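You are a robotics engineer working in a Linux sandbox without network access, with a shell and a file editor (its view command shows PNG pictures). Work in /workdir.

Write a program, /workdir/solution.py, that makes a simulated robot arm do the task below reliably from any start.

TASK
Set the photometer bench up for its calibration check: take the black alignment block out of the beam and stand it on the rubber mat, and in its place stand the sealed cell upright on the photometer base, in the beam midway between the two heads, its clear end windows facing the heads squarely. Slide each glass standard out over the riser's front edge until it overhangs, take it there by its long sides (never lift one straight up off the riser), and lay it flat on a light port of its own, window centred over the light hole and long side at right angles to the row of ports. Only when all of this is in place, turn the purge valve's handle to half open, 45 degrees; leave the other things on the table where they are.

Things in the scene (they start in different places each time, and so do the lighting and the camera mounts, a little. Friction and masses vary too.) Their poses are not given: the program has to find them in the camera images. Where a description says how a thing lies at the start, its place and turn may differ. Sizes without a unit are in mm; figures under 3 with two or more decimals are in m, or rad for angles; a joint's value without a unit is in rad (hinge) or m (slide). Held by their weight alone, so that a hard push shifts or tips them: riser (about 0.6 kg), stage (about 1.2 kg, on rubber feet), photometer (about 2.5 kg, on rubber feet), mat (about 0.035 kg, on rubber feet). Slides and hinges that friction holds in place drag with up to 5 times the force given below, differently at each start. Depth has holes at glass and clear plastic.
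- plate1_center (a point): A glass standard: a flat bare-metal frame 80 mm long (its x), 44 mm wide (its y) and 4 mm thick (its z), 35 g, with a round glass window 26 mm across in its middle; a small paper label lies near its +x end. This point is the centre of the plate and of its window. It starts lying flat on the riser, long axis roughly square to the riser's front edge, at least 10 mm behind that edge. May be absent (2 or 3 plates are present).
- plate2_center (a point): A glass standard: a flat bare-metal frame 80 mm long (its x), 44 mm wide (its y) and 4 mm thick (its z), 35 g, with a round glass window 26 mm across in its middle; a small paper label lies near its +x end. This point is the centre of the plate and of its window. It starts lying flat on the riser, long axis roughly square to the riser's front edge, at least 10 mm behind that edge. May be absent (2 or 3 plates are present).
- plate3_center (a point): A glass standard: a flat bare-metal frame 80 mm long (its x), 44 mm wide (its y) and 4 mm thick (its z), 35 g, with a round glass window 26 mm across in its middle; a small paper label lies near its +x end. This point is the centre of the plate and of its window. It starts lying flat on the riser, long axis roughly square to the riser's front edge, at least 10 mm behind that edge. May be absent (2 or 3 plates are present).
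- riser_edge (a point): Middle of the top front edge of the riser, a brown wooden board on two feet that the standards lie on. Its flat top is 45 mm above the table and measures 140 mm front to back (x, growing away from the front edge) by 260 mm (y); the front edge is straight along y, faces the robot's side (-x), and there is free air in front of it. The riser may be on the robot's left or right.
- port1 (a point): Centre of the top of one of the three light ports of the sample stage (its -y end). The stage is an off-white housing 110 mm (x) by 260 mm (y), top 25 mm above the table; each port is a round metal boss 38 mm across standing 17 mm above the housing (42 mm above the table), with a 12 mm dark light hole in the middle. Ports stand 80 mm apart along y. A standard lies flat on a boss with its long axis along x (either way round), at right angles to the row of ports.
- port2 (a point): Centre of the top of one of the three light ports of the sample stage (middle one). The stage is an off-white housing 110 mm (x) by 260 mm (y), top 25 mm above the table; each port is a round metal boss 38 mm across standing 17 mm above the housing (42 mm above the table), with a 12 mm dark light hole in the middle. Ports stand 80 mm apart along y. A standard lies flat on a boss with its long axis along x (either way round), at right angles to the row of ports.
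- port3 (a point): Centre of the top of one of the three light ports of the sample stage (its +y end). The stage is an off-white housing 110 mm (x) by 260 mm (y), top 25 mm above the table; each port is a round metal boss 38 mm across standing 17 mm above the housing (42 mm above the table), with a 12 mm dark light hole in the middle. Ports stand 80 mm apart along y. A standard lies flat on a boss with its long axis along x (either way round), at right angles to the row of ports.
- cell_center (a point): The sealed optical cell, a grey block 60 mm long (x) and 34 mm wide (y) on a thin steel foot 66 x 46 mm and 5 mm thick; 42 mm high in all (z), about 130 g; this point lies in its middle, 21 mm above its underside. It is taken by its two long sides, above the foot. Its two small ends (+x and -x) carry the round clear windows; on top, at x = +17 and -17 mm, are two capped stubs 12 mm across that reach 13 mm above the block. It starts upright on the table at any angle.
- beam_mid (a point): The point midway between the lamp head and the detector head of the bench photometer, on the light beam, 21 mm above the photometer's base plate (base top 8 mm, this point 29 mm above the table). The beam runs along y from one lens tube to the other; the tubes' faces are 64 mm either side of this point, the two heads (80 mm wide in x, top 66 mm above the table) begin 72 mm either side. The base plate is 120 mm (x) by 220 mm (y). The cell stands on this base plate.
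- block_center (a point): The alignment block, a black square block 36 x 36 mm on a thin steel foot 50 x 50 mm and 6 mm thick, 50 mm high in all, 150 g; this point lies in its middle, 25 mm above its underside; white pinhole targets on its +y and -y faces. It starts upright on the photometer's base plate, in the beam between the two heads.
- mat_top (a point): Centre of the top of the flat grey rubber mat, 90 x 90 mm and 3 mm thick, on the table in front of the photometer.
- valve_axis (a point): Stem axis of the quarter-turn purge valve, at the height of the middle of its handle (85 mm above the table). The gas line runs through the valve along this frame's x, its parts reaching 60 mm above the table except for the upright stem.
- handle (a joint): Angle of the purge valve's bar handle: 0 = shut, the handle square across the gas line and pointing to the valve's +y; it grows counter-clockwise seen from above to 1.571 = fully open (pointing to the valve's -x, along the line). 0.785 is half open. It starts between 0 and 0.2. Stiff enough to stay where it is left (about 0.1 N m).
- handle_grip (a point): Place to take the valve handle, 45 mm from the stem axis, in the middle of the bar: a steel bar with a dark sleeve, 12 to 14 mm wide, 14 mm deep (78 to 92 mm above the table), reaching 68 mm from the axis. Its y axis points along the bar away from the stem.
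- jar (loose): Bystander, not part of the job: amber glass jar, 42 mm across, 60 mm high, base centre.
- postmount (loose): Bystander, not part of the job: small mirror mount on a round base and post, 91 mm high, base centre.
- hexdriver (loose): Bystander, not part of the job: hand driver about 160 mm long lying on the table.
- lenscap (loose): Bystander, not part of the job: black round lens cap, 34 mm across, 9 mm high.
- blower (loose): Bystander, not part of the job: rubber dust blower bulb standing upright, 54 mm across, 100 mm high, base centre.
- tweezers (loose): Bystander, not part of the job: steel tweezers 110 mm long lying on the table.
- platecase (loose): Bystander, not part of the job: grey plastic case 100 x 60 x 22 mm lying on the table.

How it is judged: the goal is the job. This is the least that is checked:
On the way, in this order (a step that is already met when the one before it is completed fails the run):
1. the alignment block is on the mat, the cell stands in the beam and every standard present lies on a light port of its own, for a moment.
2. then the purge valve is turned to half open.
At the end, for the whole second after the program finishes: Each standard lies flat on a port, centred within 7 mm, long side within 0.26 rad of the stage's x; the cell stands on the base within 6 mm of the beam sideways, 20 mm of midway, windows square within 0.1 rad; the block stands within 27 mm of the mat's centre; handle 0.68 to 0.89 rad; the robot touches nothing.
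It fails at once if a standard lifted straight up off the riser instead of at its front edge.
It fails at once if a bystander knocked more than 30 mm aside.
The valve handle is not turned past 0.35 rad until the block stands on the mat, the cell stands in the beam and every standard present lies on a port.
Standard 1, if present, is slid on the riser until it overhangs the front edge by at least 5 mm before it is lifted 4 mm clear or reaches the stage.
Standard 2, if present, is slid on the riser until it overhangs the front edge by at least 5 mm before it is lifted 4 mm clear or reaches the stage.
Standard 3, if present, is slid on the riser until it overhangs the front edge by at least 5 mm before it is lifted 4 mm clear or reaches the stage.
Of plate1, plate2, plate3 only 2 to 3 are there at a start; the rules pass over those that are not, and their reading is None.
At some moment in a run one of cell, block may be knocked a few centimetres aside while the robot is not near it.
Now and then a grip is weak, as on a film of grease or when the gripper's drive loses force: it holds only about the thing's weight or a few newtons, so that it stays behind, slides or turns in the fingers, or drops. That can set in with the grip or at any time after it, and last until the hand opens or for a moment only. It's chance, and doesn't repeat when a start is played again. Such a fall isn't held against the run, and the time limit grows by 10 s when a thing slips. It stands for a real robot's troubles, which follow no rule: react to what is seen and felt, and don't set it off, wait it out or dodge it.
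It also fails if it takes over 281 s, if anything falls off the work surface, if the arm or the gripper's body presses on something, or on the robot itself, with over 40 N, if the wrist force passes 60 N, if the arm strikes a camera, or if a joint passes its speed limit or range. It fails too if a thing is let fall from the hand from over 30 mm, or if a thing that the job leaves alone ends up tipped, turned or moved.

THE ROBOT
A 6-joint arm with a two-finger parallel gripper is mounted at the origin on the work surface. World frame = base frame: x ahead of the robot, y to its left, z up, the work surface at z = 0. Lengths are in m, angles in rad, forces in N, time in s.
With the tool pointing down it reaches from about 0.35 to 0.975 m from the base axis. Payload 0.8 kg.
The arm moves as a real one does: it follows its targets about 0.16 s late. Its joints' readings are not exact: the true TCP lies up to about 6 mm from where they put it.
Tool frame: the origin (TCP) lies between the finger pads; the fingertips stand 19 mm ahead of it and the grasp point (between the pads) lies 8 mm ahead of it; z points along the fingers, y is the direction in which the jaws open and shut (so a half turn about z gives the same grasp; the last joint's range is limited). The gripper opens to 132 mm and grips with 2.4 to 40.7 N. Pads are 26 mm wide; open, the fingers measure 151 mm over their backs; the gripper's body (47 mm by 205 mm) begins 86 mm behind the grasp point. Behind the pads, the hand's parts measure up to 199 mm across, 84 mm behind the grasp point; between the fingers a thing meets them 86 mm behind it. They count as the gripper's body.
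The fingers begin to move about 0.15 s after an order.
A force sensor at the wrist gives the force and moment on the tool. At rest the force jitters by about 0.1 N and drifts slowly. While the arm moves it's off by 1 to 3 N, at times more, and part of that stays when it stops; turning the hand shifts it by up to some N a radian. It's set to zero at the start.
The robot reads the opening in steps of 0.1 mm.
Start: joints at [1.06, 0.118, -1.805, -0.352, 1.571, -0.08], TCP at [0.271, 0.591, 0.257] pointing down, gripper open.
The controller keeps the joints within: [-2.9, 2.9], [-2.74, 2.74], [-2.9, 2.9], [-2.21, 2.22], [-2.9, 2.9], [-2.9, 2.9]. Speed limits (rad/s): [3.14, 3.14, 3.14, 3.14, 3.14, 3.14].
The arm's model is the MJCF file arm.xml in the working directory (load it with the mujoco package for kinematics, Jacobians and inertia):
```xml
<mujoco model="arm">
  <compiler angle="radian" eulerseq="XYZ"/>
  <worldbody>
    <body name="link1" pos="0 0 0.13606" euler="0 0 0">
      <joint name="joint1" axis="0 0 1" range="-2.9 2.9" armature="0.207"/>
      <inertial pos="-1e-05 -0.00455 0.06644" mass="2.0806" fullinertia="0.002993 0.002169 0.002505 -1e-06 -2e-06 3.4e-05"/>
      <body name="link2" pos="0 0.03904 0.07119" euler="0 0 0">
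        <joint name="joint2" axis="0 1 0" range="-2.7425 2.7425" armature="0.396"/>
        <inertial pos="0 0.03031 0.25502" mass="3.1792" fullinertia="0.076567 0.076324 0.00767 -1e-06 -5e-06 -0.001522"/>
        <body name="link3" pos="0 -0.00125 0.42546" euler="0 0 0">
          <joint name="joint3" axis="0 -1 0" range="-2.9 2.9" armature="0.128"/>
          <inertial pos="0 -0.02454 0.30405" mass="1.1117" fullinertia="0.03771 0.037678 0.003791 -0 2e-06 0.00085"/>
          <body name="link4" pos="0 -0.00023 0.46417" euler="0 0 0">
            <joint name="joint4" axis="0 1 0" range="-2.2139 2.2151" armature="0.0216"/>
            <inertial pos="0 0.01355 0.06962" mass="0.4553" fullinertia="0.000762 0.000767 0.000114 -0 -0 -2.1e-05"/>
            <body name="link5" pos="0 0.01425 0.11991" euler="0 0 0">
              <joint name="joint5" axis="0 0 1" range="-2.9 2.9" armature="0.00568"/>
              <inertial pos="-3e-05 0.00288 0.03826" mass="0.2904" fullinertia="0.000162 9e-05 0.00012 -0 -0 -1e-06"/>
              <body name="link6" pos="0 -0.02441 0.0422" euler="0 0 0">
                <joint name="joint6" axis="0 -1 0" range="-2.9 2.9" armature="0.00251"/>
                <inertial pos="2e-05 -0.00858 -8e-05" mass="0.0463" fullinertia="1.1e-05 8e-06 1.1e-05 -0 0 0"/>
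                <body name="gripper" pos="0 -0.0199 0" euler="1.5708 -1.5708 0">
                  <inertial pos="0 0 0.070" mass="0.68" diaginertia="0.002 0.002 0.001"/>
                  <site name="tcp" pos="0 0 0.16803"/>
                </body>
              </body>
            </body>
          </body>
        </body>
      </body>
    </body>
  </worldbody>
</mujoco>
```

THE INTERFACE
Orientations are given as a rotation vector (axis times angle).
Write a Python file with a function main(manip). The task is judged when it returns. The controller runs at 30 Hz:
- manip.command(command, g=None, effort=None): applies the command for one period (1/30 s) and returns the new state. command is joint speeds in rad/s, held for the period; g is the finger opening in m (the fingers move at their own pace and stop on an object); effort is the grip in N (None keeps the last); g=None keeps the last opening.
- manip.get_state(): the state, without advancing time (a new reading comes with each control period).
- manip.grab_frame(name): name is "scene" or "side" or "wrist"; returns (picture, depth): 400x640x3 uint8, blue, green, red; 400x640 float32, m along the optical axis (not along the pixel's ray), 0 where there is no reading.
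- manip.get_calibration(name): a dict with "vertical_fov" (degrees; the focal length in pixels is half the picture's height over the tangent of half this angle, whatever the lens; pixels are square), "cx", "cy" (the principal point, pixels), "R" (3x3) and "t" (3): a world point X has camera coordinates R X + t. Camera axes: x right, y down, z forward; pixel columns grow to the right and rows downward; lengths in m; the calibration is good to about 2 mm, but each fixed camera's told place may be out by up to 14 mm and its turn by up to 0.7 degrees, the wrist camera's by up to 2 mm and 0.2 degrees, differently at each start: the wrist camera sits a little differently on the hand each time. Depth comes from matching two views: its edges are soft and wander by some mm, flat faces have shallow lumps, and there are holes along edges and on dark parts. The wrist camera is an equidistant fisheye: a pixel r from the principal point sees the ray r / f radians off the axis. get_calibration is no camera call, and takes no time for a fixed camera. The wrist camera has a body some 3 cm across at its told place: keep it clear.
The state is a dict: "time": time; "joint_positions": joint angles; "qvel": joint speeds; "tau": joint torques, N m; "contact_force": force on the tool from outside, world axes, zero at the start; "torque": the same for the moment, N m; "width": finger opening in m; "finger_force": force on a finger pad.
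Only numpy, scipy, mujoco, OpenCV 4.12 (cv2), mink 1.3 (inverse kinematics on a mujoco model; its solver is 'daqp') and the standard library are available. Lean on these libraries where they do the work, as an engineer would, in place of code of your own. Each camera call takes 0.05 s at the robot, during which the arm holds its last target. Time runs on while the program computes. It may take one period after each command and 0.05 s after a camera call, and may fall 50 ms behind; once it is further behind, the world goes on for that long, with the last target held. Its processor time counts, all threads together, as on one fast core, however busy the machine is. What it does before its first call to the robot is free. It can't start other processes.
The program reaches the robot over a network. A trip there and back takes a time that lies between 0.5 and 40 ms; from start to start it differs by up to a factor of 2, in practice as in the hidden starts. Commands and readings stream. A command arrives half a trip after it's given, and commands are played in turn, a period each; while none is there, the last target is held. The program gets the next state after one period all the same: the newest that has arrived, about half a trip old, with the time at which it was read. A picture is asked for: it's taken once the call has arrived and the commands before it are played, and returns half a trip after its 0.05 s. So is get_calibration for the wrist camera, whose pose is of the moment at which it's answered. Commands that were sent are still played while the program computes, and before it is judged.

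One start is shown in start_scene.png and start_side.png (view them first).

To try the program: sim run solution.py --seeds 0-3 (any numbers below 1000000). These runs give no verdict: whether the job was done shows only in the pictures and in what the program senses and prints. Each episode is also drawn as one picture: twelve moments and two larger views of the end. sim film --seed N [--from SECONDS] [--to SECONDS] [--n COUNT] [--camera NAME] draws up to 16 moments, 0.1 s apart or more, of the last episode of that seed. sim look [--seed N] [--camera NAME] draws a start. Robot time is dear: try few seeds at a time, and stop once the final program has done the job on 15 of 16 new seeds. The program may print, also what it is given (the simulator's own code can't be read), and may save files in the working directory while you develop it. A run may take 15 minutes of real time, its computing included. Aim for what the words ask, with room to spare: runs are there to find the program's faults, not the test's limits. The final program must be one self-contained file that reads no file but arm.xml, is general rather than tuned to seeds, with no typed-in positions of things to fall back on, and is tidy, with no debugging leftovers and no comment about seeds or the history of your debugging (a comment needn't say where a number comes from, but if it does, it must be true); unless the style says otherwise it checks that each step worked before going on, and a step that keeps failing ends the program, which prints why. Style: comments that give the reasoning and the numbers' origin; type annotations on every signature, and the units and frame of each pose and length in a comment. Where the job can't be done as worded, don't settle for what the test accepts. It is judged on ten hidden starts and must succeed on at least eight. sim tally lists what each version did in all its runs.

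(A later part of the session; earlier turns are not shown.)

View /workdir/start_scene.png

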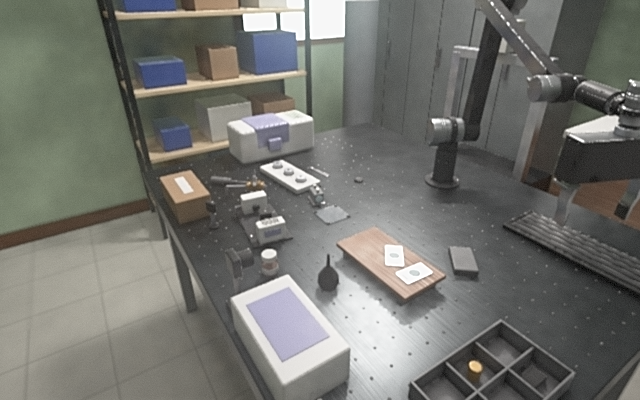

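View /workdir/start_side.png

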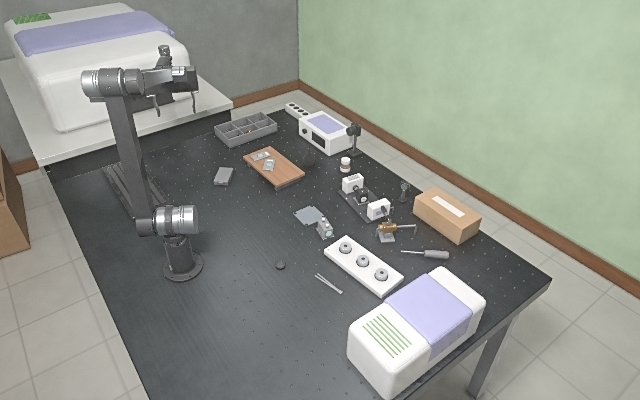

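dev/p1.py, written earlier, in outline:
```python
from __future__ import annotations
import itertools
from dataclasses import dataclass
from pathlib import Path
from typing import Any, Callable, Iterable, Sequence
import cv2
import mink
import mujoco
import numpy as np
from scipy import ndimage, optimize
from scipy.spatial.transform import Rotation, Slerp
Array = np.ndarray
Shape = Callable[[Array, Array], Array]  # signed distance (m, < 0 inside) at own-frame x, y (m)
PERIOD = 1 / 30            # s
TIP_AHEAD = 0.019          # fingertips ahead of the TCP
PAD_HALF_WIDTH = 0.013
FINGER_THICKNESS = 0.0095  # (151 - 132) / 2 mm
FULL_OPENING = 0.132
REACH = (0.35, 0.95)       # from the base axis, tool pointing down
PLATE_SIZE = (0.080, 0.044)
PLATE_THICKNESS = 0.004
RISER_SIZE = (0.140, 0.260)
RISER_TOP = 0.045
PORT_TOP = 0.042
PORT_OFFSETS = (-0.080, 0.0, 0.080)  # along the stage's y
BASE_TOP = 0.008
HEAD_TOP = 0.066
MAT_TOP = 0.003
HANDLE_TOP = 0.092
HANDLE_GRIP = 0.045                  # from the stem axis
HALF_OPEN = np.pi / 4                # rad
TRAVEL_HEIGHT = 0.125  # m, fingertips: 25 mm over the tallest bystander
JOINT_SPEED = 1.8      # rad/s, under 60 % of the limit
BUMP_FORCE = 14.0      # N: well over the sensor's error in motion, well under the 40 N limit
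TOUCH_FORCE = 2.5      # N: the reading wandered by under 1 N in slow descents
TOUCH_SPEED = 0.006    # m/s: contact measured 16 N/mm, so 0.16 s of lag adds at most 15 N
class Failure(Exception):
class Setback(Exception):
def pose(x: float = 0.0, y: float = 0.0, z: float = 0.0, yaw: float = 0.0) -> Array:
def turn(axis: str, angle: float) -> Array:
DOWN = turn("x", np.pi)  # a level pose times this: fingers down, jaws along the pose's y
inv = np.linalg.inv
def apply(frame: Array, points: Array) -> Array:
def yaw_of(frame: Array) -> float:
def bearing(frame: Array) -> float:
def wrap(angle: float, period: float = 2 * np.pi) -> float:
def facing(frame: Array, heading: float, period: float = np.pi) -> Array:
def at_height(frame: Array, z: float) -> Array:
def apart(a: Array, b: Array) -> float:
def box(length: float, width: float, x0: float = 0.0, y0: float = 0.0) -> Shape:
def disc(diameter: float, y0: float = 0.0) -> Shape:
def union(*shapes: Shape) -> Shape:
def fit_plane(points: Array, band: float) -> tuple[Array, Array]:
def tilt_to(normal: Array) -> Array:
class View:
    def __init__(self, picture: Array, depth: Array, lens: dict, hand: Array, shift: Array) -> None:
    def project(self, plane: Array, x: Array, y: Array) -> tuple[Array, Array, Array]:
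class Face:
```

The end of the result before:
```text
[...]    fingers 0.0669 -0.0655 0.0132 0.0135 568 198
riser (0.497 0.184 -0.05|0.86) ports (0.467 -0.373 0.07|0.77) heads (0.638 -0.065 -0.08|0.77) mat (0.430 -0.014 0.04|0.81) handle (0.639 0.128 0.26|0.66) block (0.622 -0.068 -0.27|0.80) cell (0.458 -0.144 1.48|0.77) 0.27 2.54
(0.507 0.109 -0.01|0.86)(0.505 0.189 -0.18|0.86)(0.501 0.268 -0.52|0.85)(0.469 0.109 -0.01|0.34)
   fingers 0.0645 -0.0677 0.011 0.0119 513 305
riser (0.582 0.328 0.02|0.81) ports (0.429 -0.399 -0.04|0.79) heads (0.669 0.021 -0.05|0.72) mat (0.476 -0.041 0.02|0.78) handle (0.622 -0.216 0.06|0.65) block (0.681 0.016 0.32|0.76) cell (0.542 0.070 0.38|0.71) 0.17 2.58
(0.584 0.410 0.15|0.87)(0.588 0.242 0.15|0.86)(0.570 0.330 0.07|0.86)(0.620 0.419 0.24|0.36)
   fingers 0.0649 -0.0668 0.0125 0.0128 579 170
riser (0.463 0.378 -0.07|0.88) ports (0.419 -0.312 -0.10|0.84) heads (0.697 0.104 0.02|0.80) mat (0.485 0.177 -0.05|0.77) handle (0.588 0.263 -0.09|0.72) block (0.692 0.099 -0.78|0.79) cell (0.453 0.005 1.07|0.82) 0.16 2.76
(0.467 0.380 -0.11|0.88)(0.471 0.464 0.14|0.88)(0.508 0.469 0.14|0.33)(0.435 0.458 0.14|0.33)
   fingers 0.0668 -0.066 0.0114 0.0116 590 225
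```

```bash
cd /workdir; cat > dev/p2.py <<'E'


# ========================================== Arm ===========================================

class Arm:
    """Straight, force-guarded moves of the tip frame, the gripper, and the wrist camera."""

    def __init__(self, manip: Any) -> None:
        self.manip = manip
        beside = Path(globals().get("__file__", "")).with_name("arm.xml")
        model = mujoco.MjModel.from_xml_path(str(beside) if beside.exists() else "arm.xml")
        self.config = mink.Configuration(model)
        self.task = mink.FrameTask("tcp", "site", position_cost=1.0, orientation_cost=0.3)
        self.height_error = 0.0          # m, fingertip height as read minus the true one
        self.camera_shift = np.zeros(3)  # m, tip frame
        self.opening, self.effort = FULL_OPENING, 20.0  # as ordered
        self.held_width: float | None = None            # m, while something is gripped
        self.state = manip.get_state()
        self.wait(0.6)  # the arm starts with a small swing
        self.joint_target = np.array(self.state["joint_positions"])

    def tip(self, joints: Array) -> Array:
        """Hand pose for joint angles (rad)."""
        self.config.update(joints)
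        tcp = self.config.get_transform_frame_to_world("tcp", "site").as_matrix()
        return pose(z=-self.height_error) @ tcp @ pose(z=TIP_AHEAD)

    @property
    def hand(self) -> Array:
        """Hand pose as read."""
        return self.tip(self.state["joint_positions"])

    @property
    def target(self) -> Array:
        """Hand pose as ordered."""
        return self.tip(self.joint_target)

    def wait(self, seconds: float) -> None:
        """Hold still."""
        for _ in range(round(seconds / PERIOD)):
            self.state = self.manip.command(np.zeros(6), self.opening, self.effort)

    def step(self, hand: Array) -> None:
        """Head for a nearby hand pose for one period."""
        tcp = pose(z=self.height_error) @ hand @ pose(z=-TIP_AHEAD)
        self.task.set_target(mink.SE3.from_matrix(tcp))
        self.config.update(self.joint_target)
        for _ in range(2):
            change = mink.solve_ik(self.config, [self.task], 1.0, "daqp", damping=1e-6)
            self.config.integrate_inplace(change, 1.0)
        speed = (self.config.q - self.joint_target) / PERIOD
        speed /= max(1.0, abs(speed).max() / JOINT_SPEED)
        self.joint_target = self.joint_target + speed * PERIOD
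        self.state = self.manip.command(speed, self.opening, self.effort)

    def follow(self, path: Callable[[float], Array], seconds: float,
               limit: float = BUMP_FORCE) -> None:
        """Run along path(0..1) -> hand pose with least jerk.

        Gives up if the force changes by more than limit (N) or the fingers lose what they hold.
        """
        calm = self.state["contact_force"].copy()
        count = max(8, int(np.ceil(seconds / PERIOD)))
        for u in np.linspace(0, 1, count + 1)[1:]:
            self.step(path(u ** 3 * (10 - 15 * u + 6 * u * u)))
            if np.linalg.norm(self.state["contact_force"] - calm) > limit:
                self.give_way()
                raise Setback("the hand bumped into something")
            self.check_hold()
        if np.linalg.norm(self.target[:3, 3] - path(1.0)[:3, 3]) > 0.005:
            raise Setback("the arm cannot reach where it was sent")

    def move(self, goal: Array, speed: float = 0.25, spin: float = 0.8,
             limit: float = BUMP_FORCE) -> None:
        """Go straight to a hand pose at mean speed (m/s) and spin (rad/s)."""
        start = self.target
        # Heading, pitch and roll blend one by one, so the wrist never turns the long way round.
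        ends = [np.r_[end[:3, 3], Rotation.from_matrix((end @ DOWN)[:3, :3]).as_euler("ZYX")]
                for end in (start, goal)]
        change = ends[1] - ends[0]

        def path(u: float) -> Array:
            now = ends[0] + u * change
            return pose(*now[:4]) @ turn("y", now[4]) @ turn("x", now[5]) @ DOWN

        length, angle = np.linalg.norm(change[:3]), abs(change[3:]).max()
        if length > 2e-4 or angle > 2e-3:
            # The last term keeps the peak acceleration, 5.8 length / time^2, under 1.5 m/s^2.
            self.follow(path, max(length / speed, angle / spin, 2 * np.sqrt(length)), limit)

    def travel(self, goal: Array) -> None:
        """Rise, then cross to a hand pose that is itself at travel height or higher."""
        if self.target[2, 3] < TRAVEL_HEIGHT - 0.002:
            self.move(at_height(self.target, TRAVEL_HEIGHT))
        self.move(goal)

    def give_way(self) -> None:
        """Take back the part of the target that the arm has not reached, which ends any pressing."""
        hand = self.hand
        for _ in range(3):
            self.step(hand)
        self.wait(0.2)

    def touch_down(self, lowest: float) -> bool:
        """Sink until something is felt (True) or the fingertips are at height lowest (m)."""
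        self.wait(0.3)
        calm, goal = self.state["contact_force"][2], self.target
        while self.hand[2, 3] > lowest and goal[2, 3] > lowest - 0.003:
            goal = pose(z=-TOUCH_SPEED * PERIOD) @ goal
            self.step(goal)
            if self.state["contact_force"][2] - calm > TOUCH_FORCE:
                self.step(at_height(goal, self.hand[2, 3]))
                self.wait(0.2)
                return True
            self.check_hold()
        return False

    def set_fingers(self, opening: float, effort: float) -> float:
        """Move the fingers to opening (m) with effort (N); returns the width (m) they stop at."""
        self.opening, self.effort, self.held_width = opening, effort, None
        self.wait(0.3)  # they start 0.15 s late
        for _ in range(30):
            before = self.state["width"]
            self.wait(0.1)
            if abs(self.state["width"] - before) < 0.0003:
                break
        return self.state["width"]

    def grip(self, width: float, effort: float) -> None:
        """Close with effort (N) on a thing that should be width (m) wide."""
        found = self.set_fingers(0.0, effort)
        if abs(found - width) > 0.004:
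            raise Setback(f"gripped {found * 1000:.0f} mm instead of {width * 1000:.0f} mm")
        self.held_width = found

    def check_hold(self) -> None:
        """Stop if the fingers have closed past the thing they held."""
        if self.held_width is not None and self.state["width"] < self.held_width - 0.005:
            self.held_width = None
            self.opening = self.state["width"]
            self.wait(0.3)
            raise Setback("it slipped out of the fingers")

    def release(self, opening: float) -> None:
        """Open to opening (m) and rise straight to travel height."""
        self.set_fingers(opening, 20.0)
        self.move(at_height(self.target, max(TRAVEL_HEIGHT, self.target[2, 3])))

    def look(self) -> View:
        """Come to rest and take a wrist picture."""
        self.wait(0.4)
        picture, depth = self.manip.grab_frame("wrist")
        lens = self.manip.get_calibration("wrist")
        self.wait(PERIOD)
        return View(picture, depth, lens, self.hand, self.camera_shift)

    def calibrate_camera(self, view: View) -> None:
        """Correct the camera's told place sideways, from where it sees the open pads."""
        x, y, z = view.in_hand[view.has_depth].T
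        off_pad = abs(y) - self.state["width"] / 2
        tips = (z > -0.026) & (z < -0.010) & (abs(x) < 0.03)
        inner = tips & (abs(x) < 0.008) & (abs(off_pad) < 0.006)  # the gripping faces
        near = tips & (off_pad > 0.002) & (off_pad < 0.007)       # the edges nearest the camera
        parts = [y[inner & (y > 0)], y[inner & (y < 0)], x[near]]
        if min(map(len, parts)) > 30:
            left, right, edge = map(np.median, parts)
            error = np.array([edge - PAD_HALF_WIDTH, (left + right) / 2, 0.0])
            self.camera_shift -= np.clip(error, -0.003, 0.003)
E
cat > dev/cap3.py <<'E'
exec(open('dev/p1.py').read()+open('dev/p2.py').read())
import pickle,time
def main(manip):
    arm=Arm(manip); V=[]
    for a in (0.7,0.35,0,-0.35,-0.7):
        arm.move(pose(yaw=a)@pose(.52,0,.25)@DOWN); V.append(arm.look())
        if len(V)==1: arm.calibrate_camera(V[0]); print(arm.camera_shift)
    C={}
    for n,f,z,sw in [('riser',RISER,.045,.6),('ports',PORTS,.042,.6),('heads',HEADS,.066,.6),('handle',HANDLE,.092,4),('cell',CELL,.042,3)]:
        T,s=search(V,f,pose(.56,0,z),(.22,.5),sw)
        arm.travel(pose(T[0,3]-.06,T[1,3],.125)@DOWN); v=arm.look(); T2,s=refine([v],f,T); C[n]=(v,T2); print(n,(T2-T)[:2,3].round(4),s,arm.state['time'])
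    pickle.dump({k:(v.__dict__,T) for k,(v,T) in C.items()},open('dev/data/k_%d.pkl'%(time.time()*1000%1e8),'wb'))
E
sed -i '1s/.*/exec(compile(open("dev\/p1.py").read()+open("dev\/p2.py").read(),"sol","exec"))/' dev/cap3.py; cat dev/p1.py dev/p2.py > dev/run3.py; tail -n +2 dev/cap3.py >> dev/run3.py; sim run dev/run3.py --seeds 12-14
```

```text
seed 12: ran (18.62 s, 0.43 s of it while the program computed)
  peaks (forces smoothed over 0.04 s; joint_speed as a share of its limit): {'wrist_N': 3.25, 'joint_speed': 0.46}
  printed:
    [-0.00062135  0.00013595  0.        ]
    riser [ 0.0025 -0.0015] 0.9335535168647766 9.0667
    ports [-0.0021  0.0028] 0.9110987186431885 12.15
    heads [ 0.0022 -0.001 ] 0.8649223446846008 14.2
    handle [ 0.0049 -0.0008] 0.8453241586685181 15.8833
    cell [-0.0211 -0.0111] -0.0006361076375469565 17.3167
seed 13: ran (20.72 s, 0.47 s of it while the program computed)
  peaks (forces smoothed over 0.04 s; joint_speed as a share of its limit): {'wrist_N': 2.99, 'joint_speed': 0.34}
  printed:
    [ 0.00040732 -0.00111965  0.        ]
    riser [ 0.0042 -0.0013] 0.9474209547042847 9.075
    ports [-0.0019  0.0008] 0.9167658090591431 12.45
    heads [0.0021 0.0021] 0.8625537753105164 14.7333
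    handle [-0.003   0.0036] 0.8654945492744446 16.9583
    cell [-0.0012  0.0007] 0.9204772710800171 19.4167
seed 14: ran (18.29 s, 0.51 s of it while the program computed)
  peaks (forces smoothed over 0.04 s; joint_speed as a share of its limit): {'wrist_N': 3.13, 'joint_speed': 0.31}
  printed:
    [ 0.00108987 -0.00026986  0.        ]
    riser [-0.0019  0.0014] 0.9065405130386353 9.075
    ports [-0.0035 -0.0012] 0.9214009046554565 11.7667
    heads [-0.0024  0.0028] 0.8926022052764893 13.525
    handle [0.0003 0.0021] 0.8560922741889954 15.2083
    cell [-0.0015 -0.0025] 0.9104935526847839 16.9917
seed 12 drawn, picture: /workdir/pics/film_18_12.png
seed 13 drawn, picture: /workdir/pics/film_18_13.png
seed 14 drawn, picture: /workdir/pics/film_18_14.png
3 run
```

```bash
cd /workdir; cat > dev/t2.py <<'E'
import sys,glob,pickle; sys.path.insert(0,'dev')
from p1 import *
rows=[]
for fn in sorted(glob.glob('dev/data/k_*')):
    D=pickle.load(open(fn,'rb')); row=[]
    for n,f,h in [('handle',HANDLE,None),('handle',None,.05),('heads',HEADS,None),('ports',PORTS,None),('cell',CELL,None)]:
        v=View.__new__(View); v.__dict__=D[n][0]; T=D[n][1]
        if h: T=at_height(T,h)
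        x,y=np.mgrid[.12:-.12:400j,.12:-.12:400j].astype(np.float32); z,c,ok=v.project(T,x,y)
        zc=cv2.applyColorMap(np.clip((z+.025)/.05*255,0,255).astype(np.uint8),cv2.COLORMAP_TURBO); zc[~ok]=0
        if f: e=abs(f.shape(x,y))<.0003; c[e]=(0,0,255); zc[e]=255
        row.append(np.vstack([c,zc]))
    rows.append(np.hstack(row))
cv2.imwrite('dev/a.png',np.vstack(rows[:2])); cv2.imwrite('dev/b.png',rows[2])
E
python3 dev/t2.py
```

View /workdir/dev/a.png

View /workdir/dev/b.png

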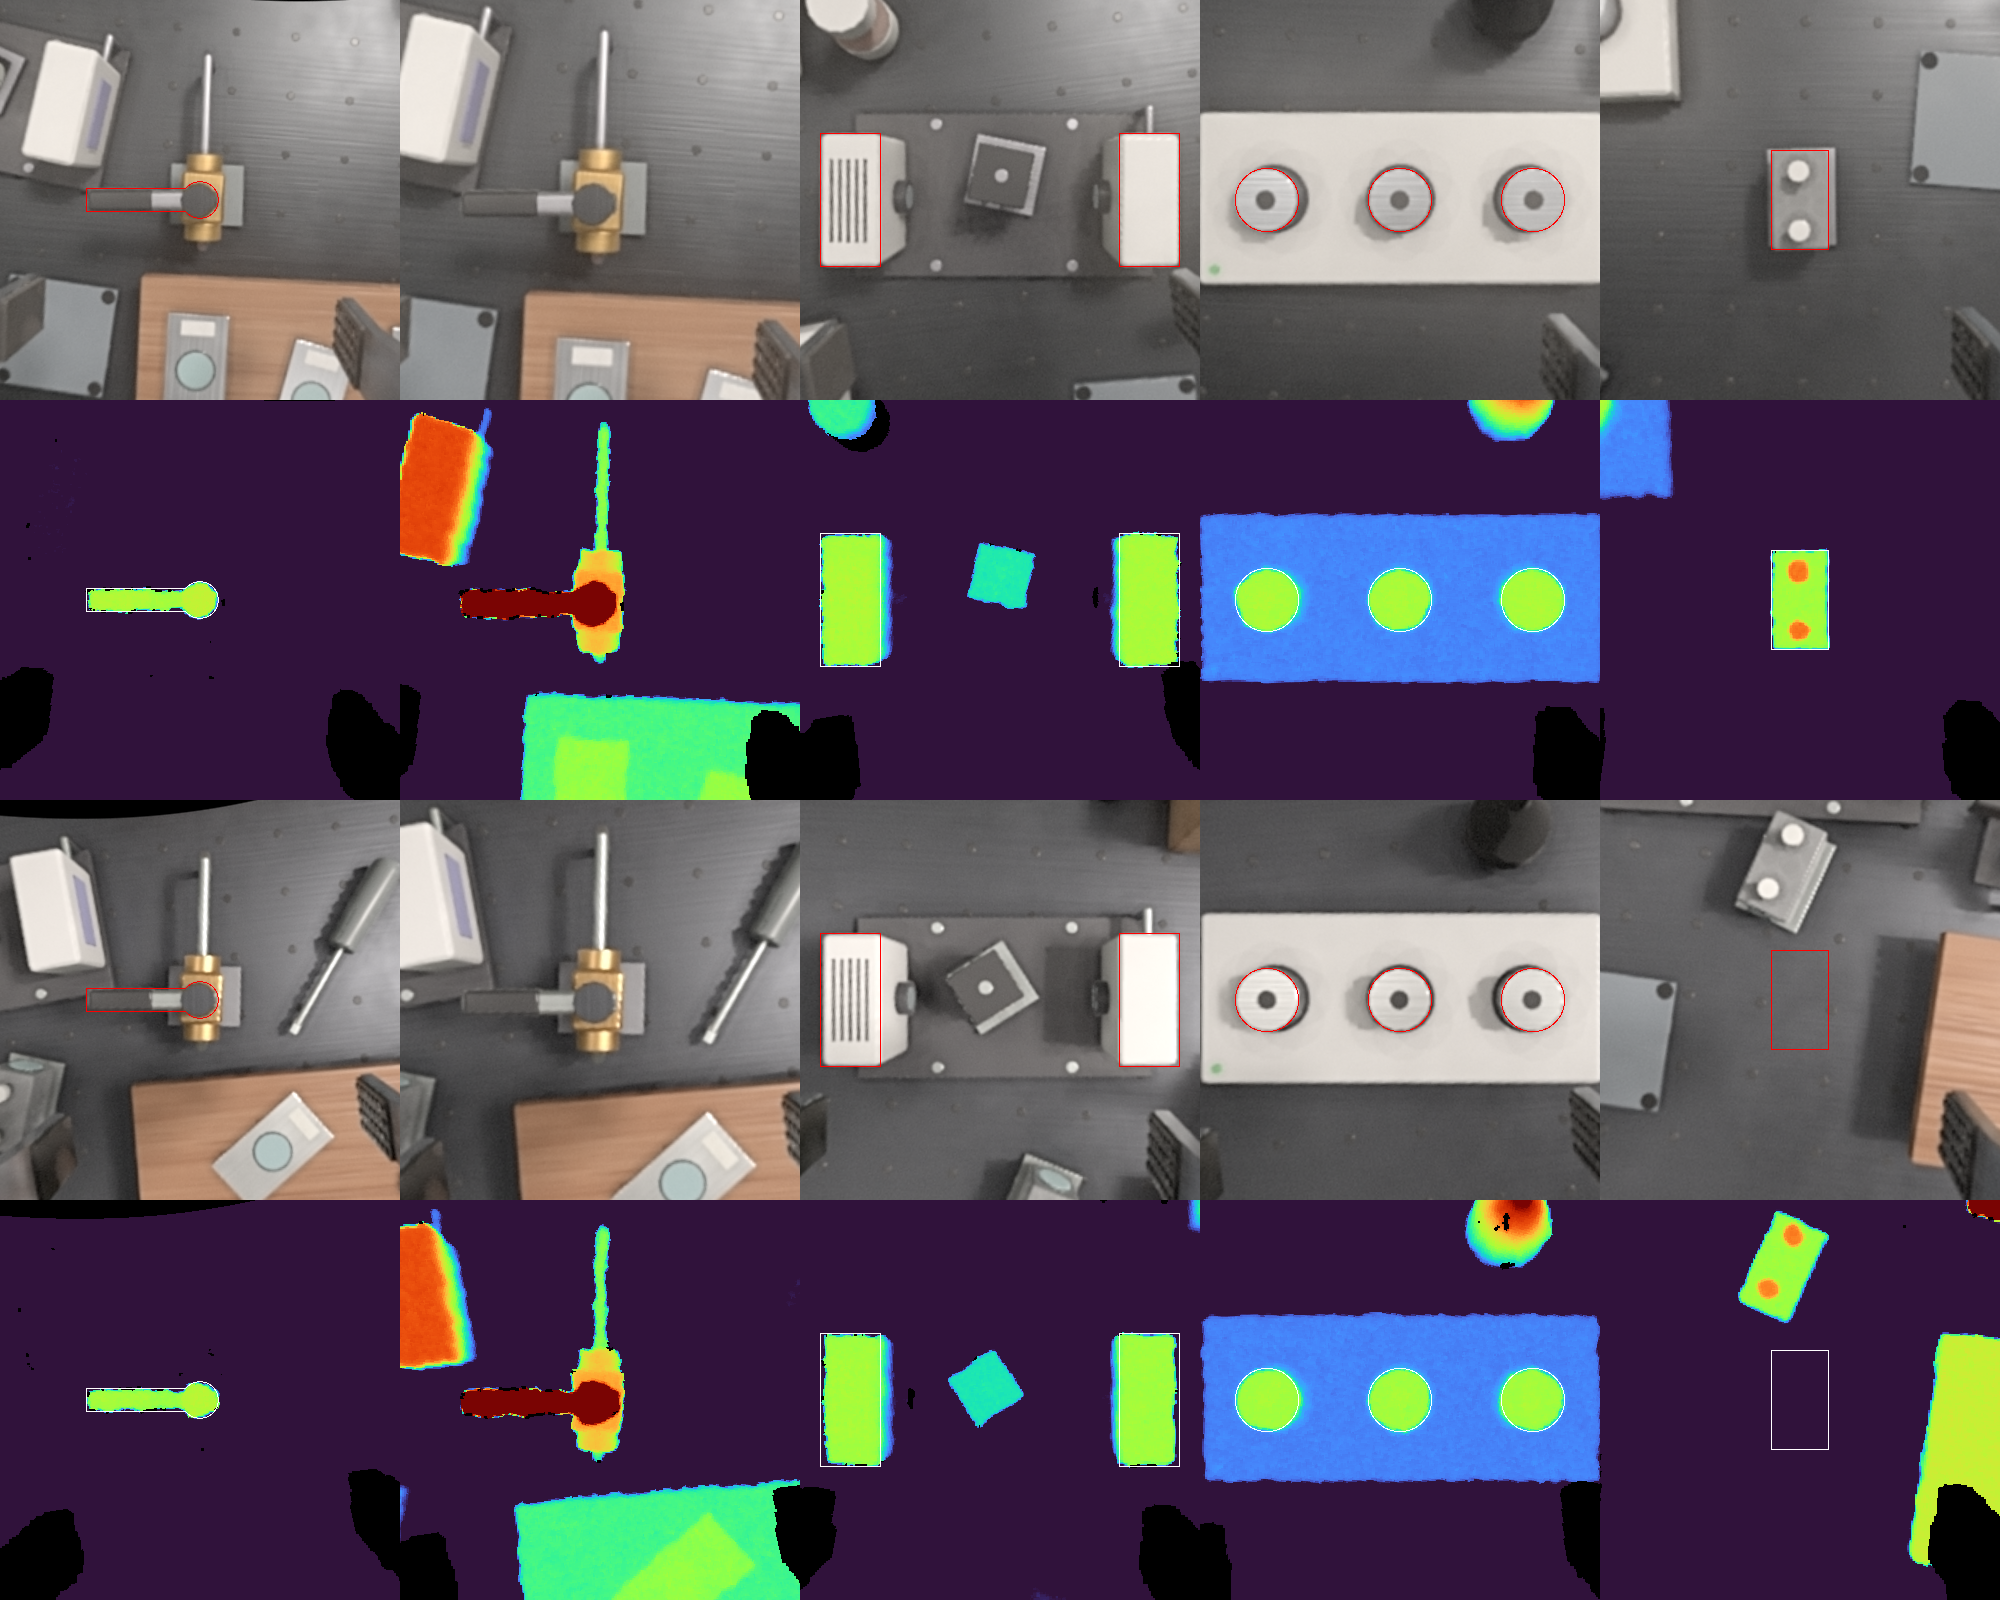

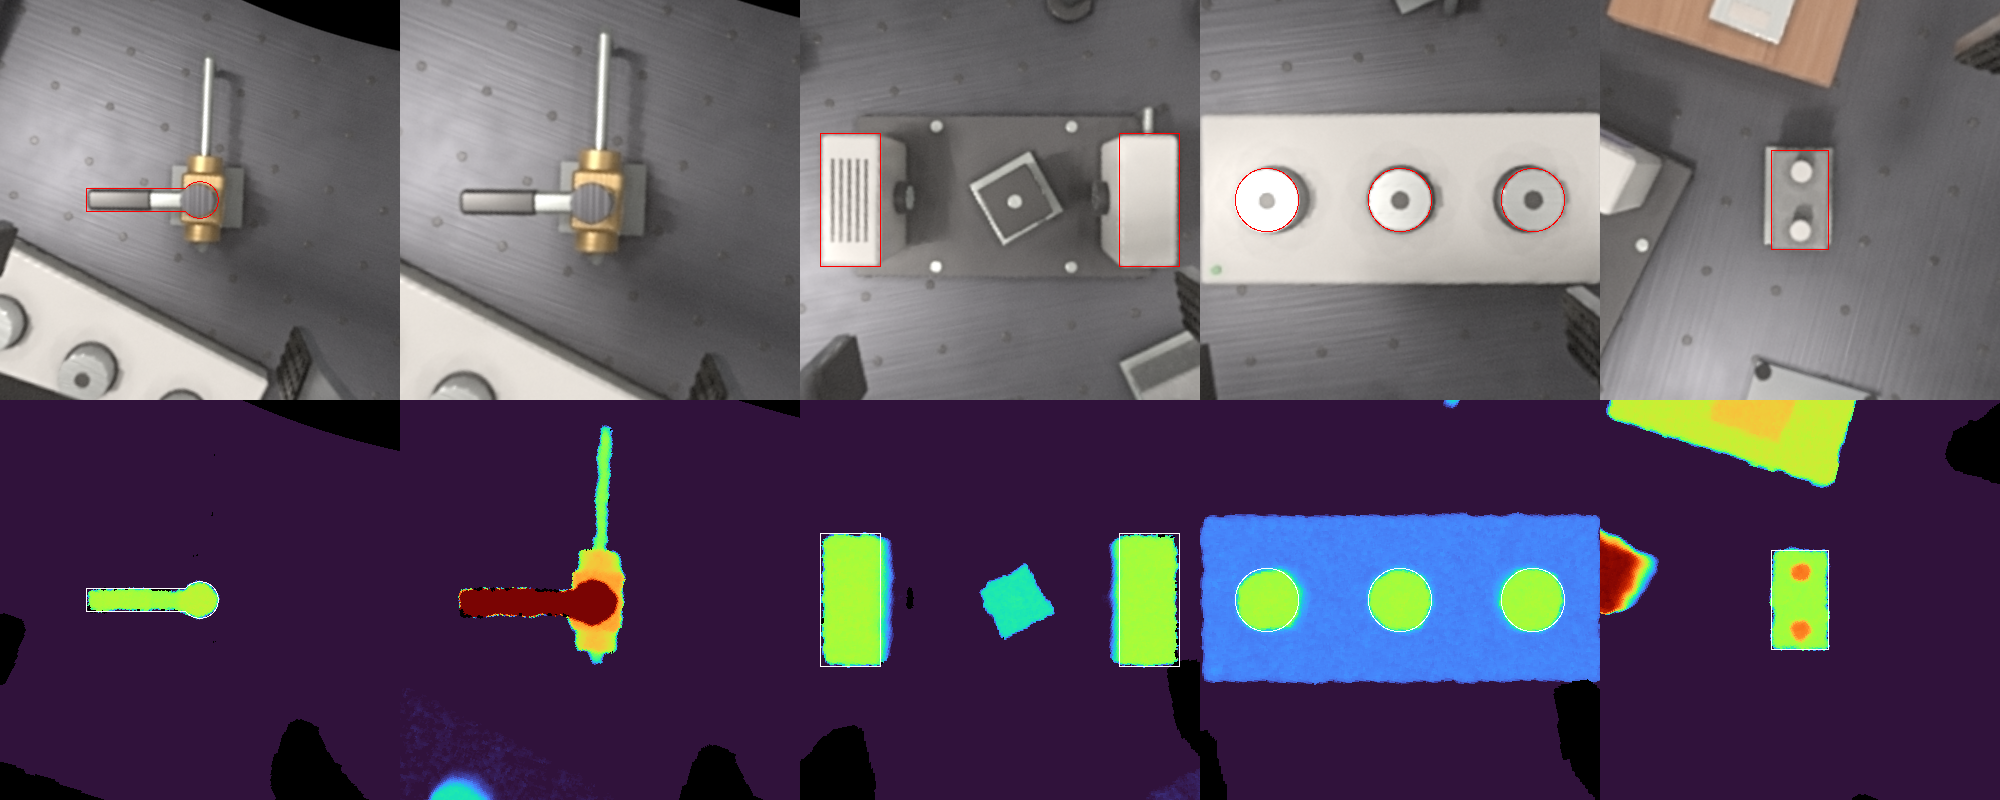

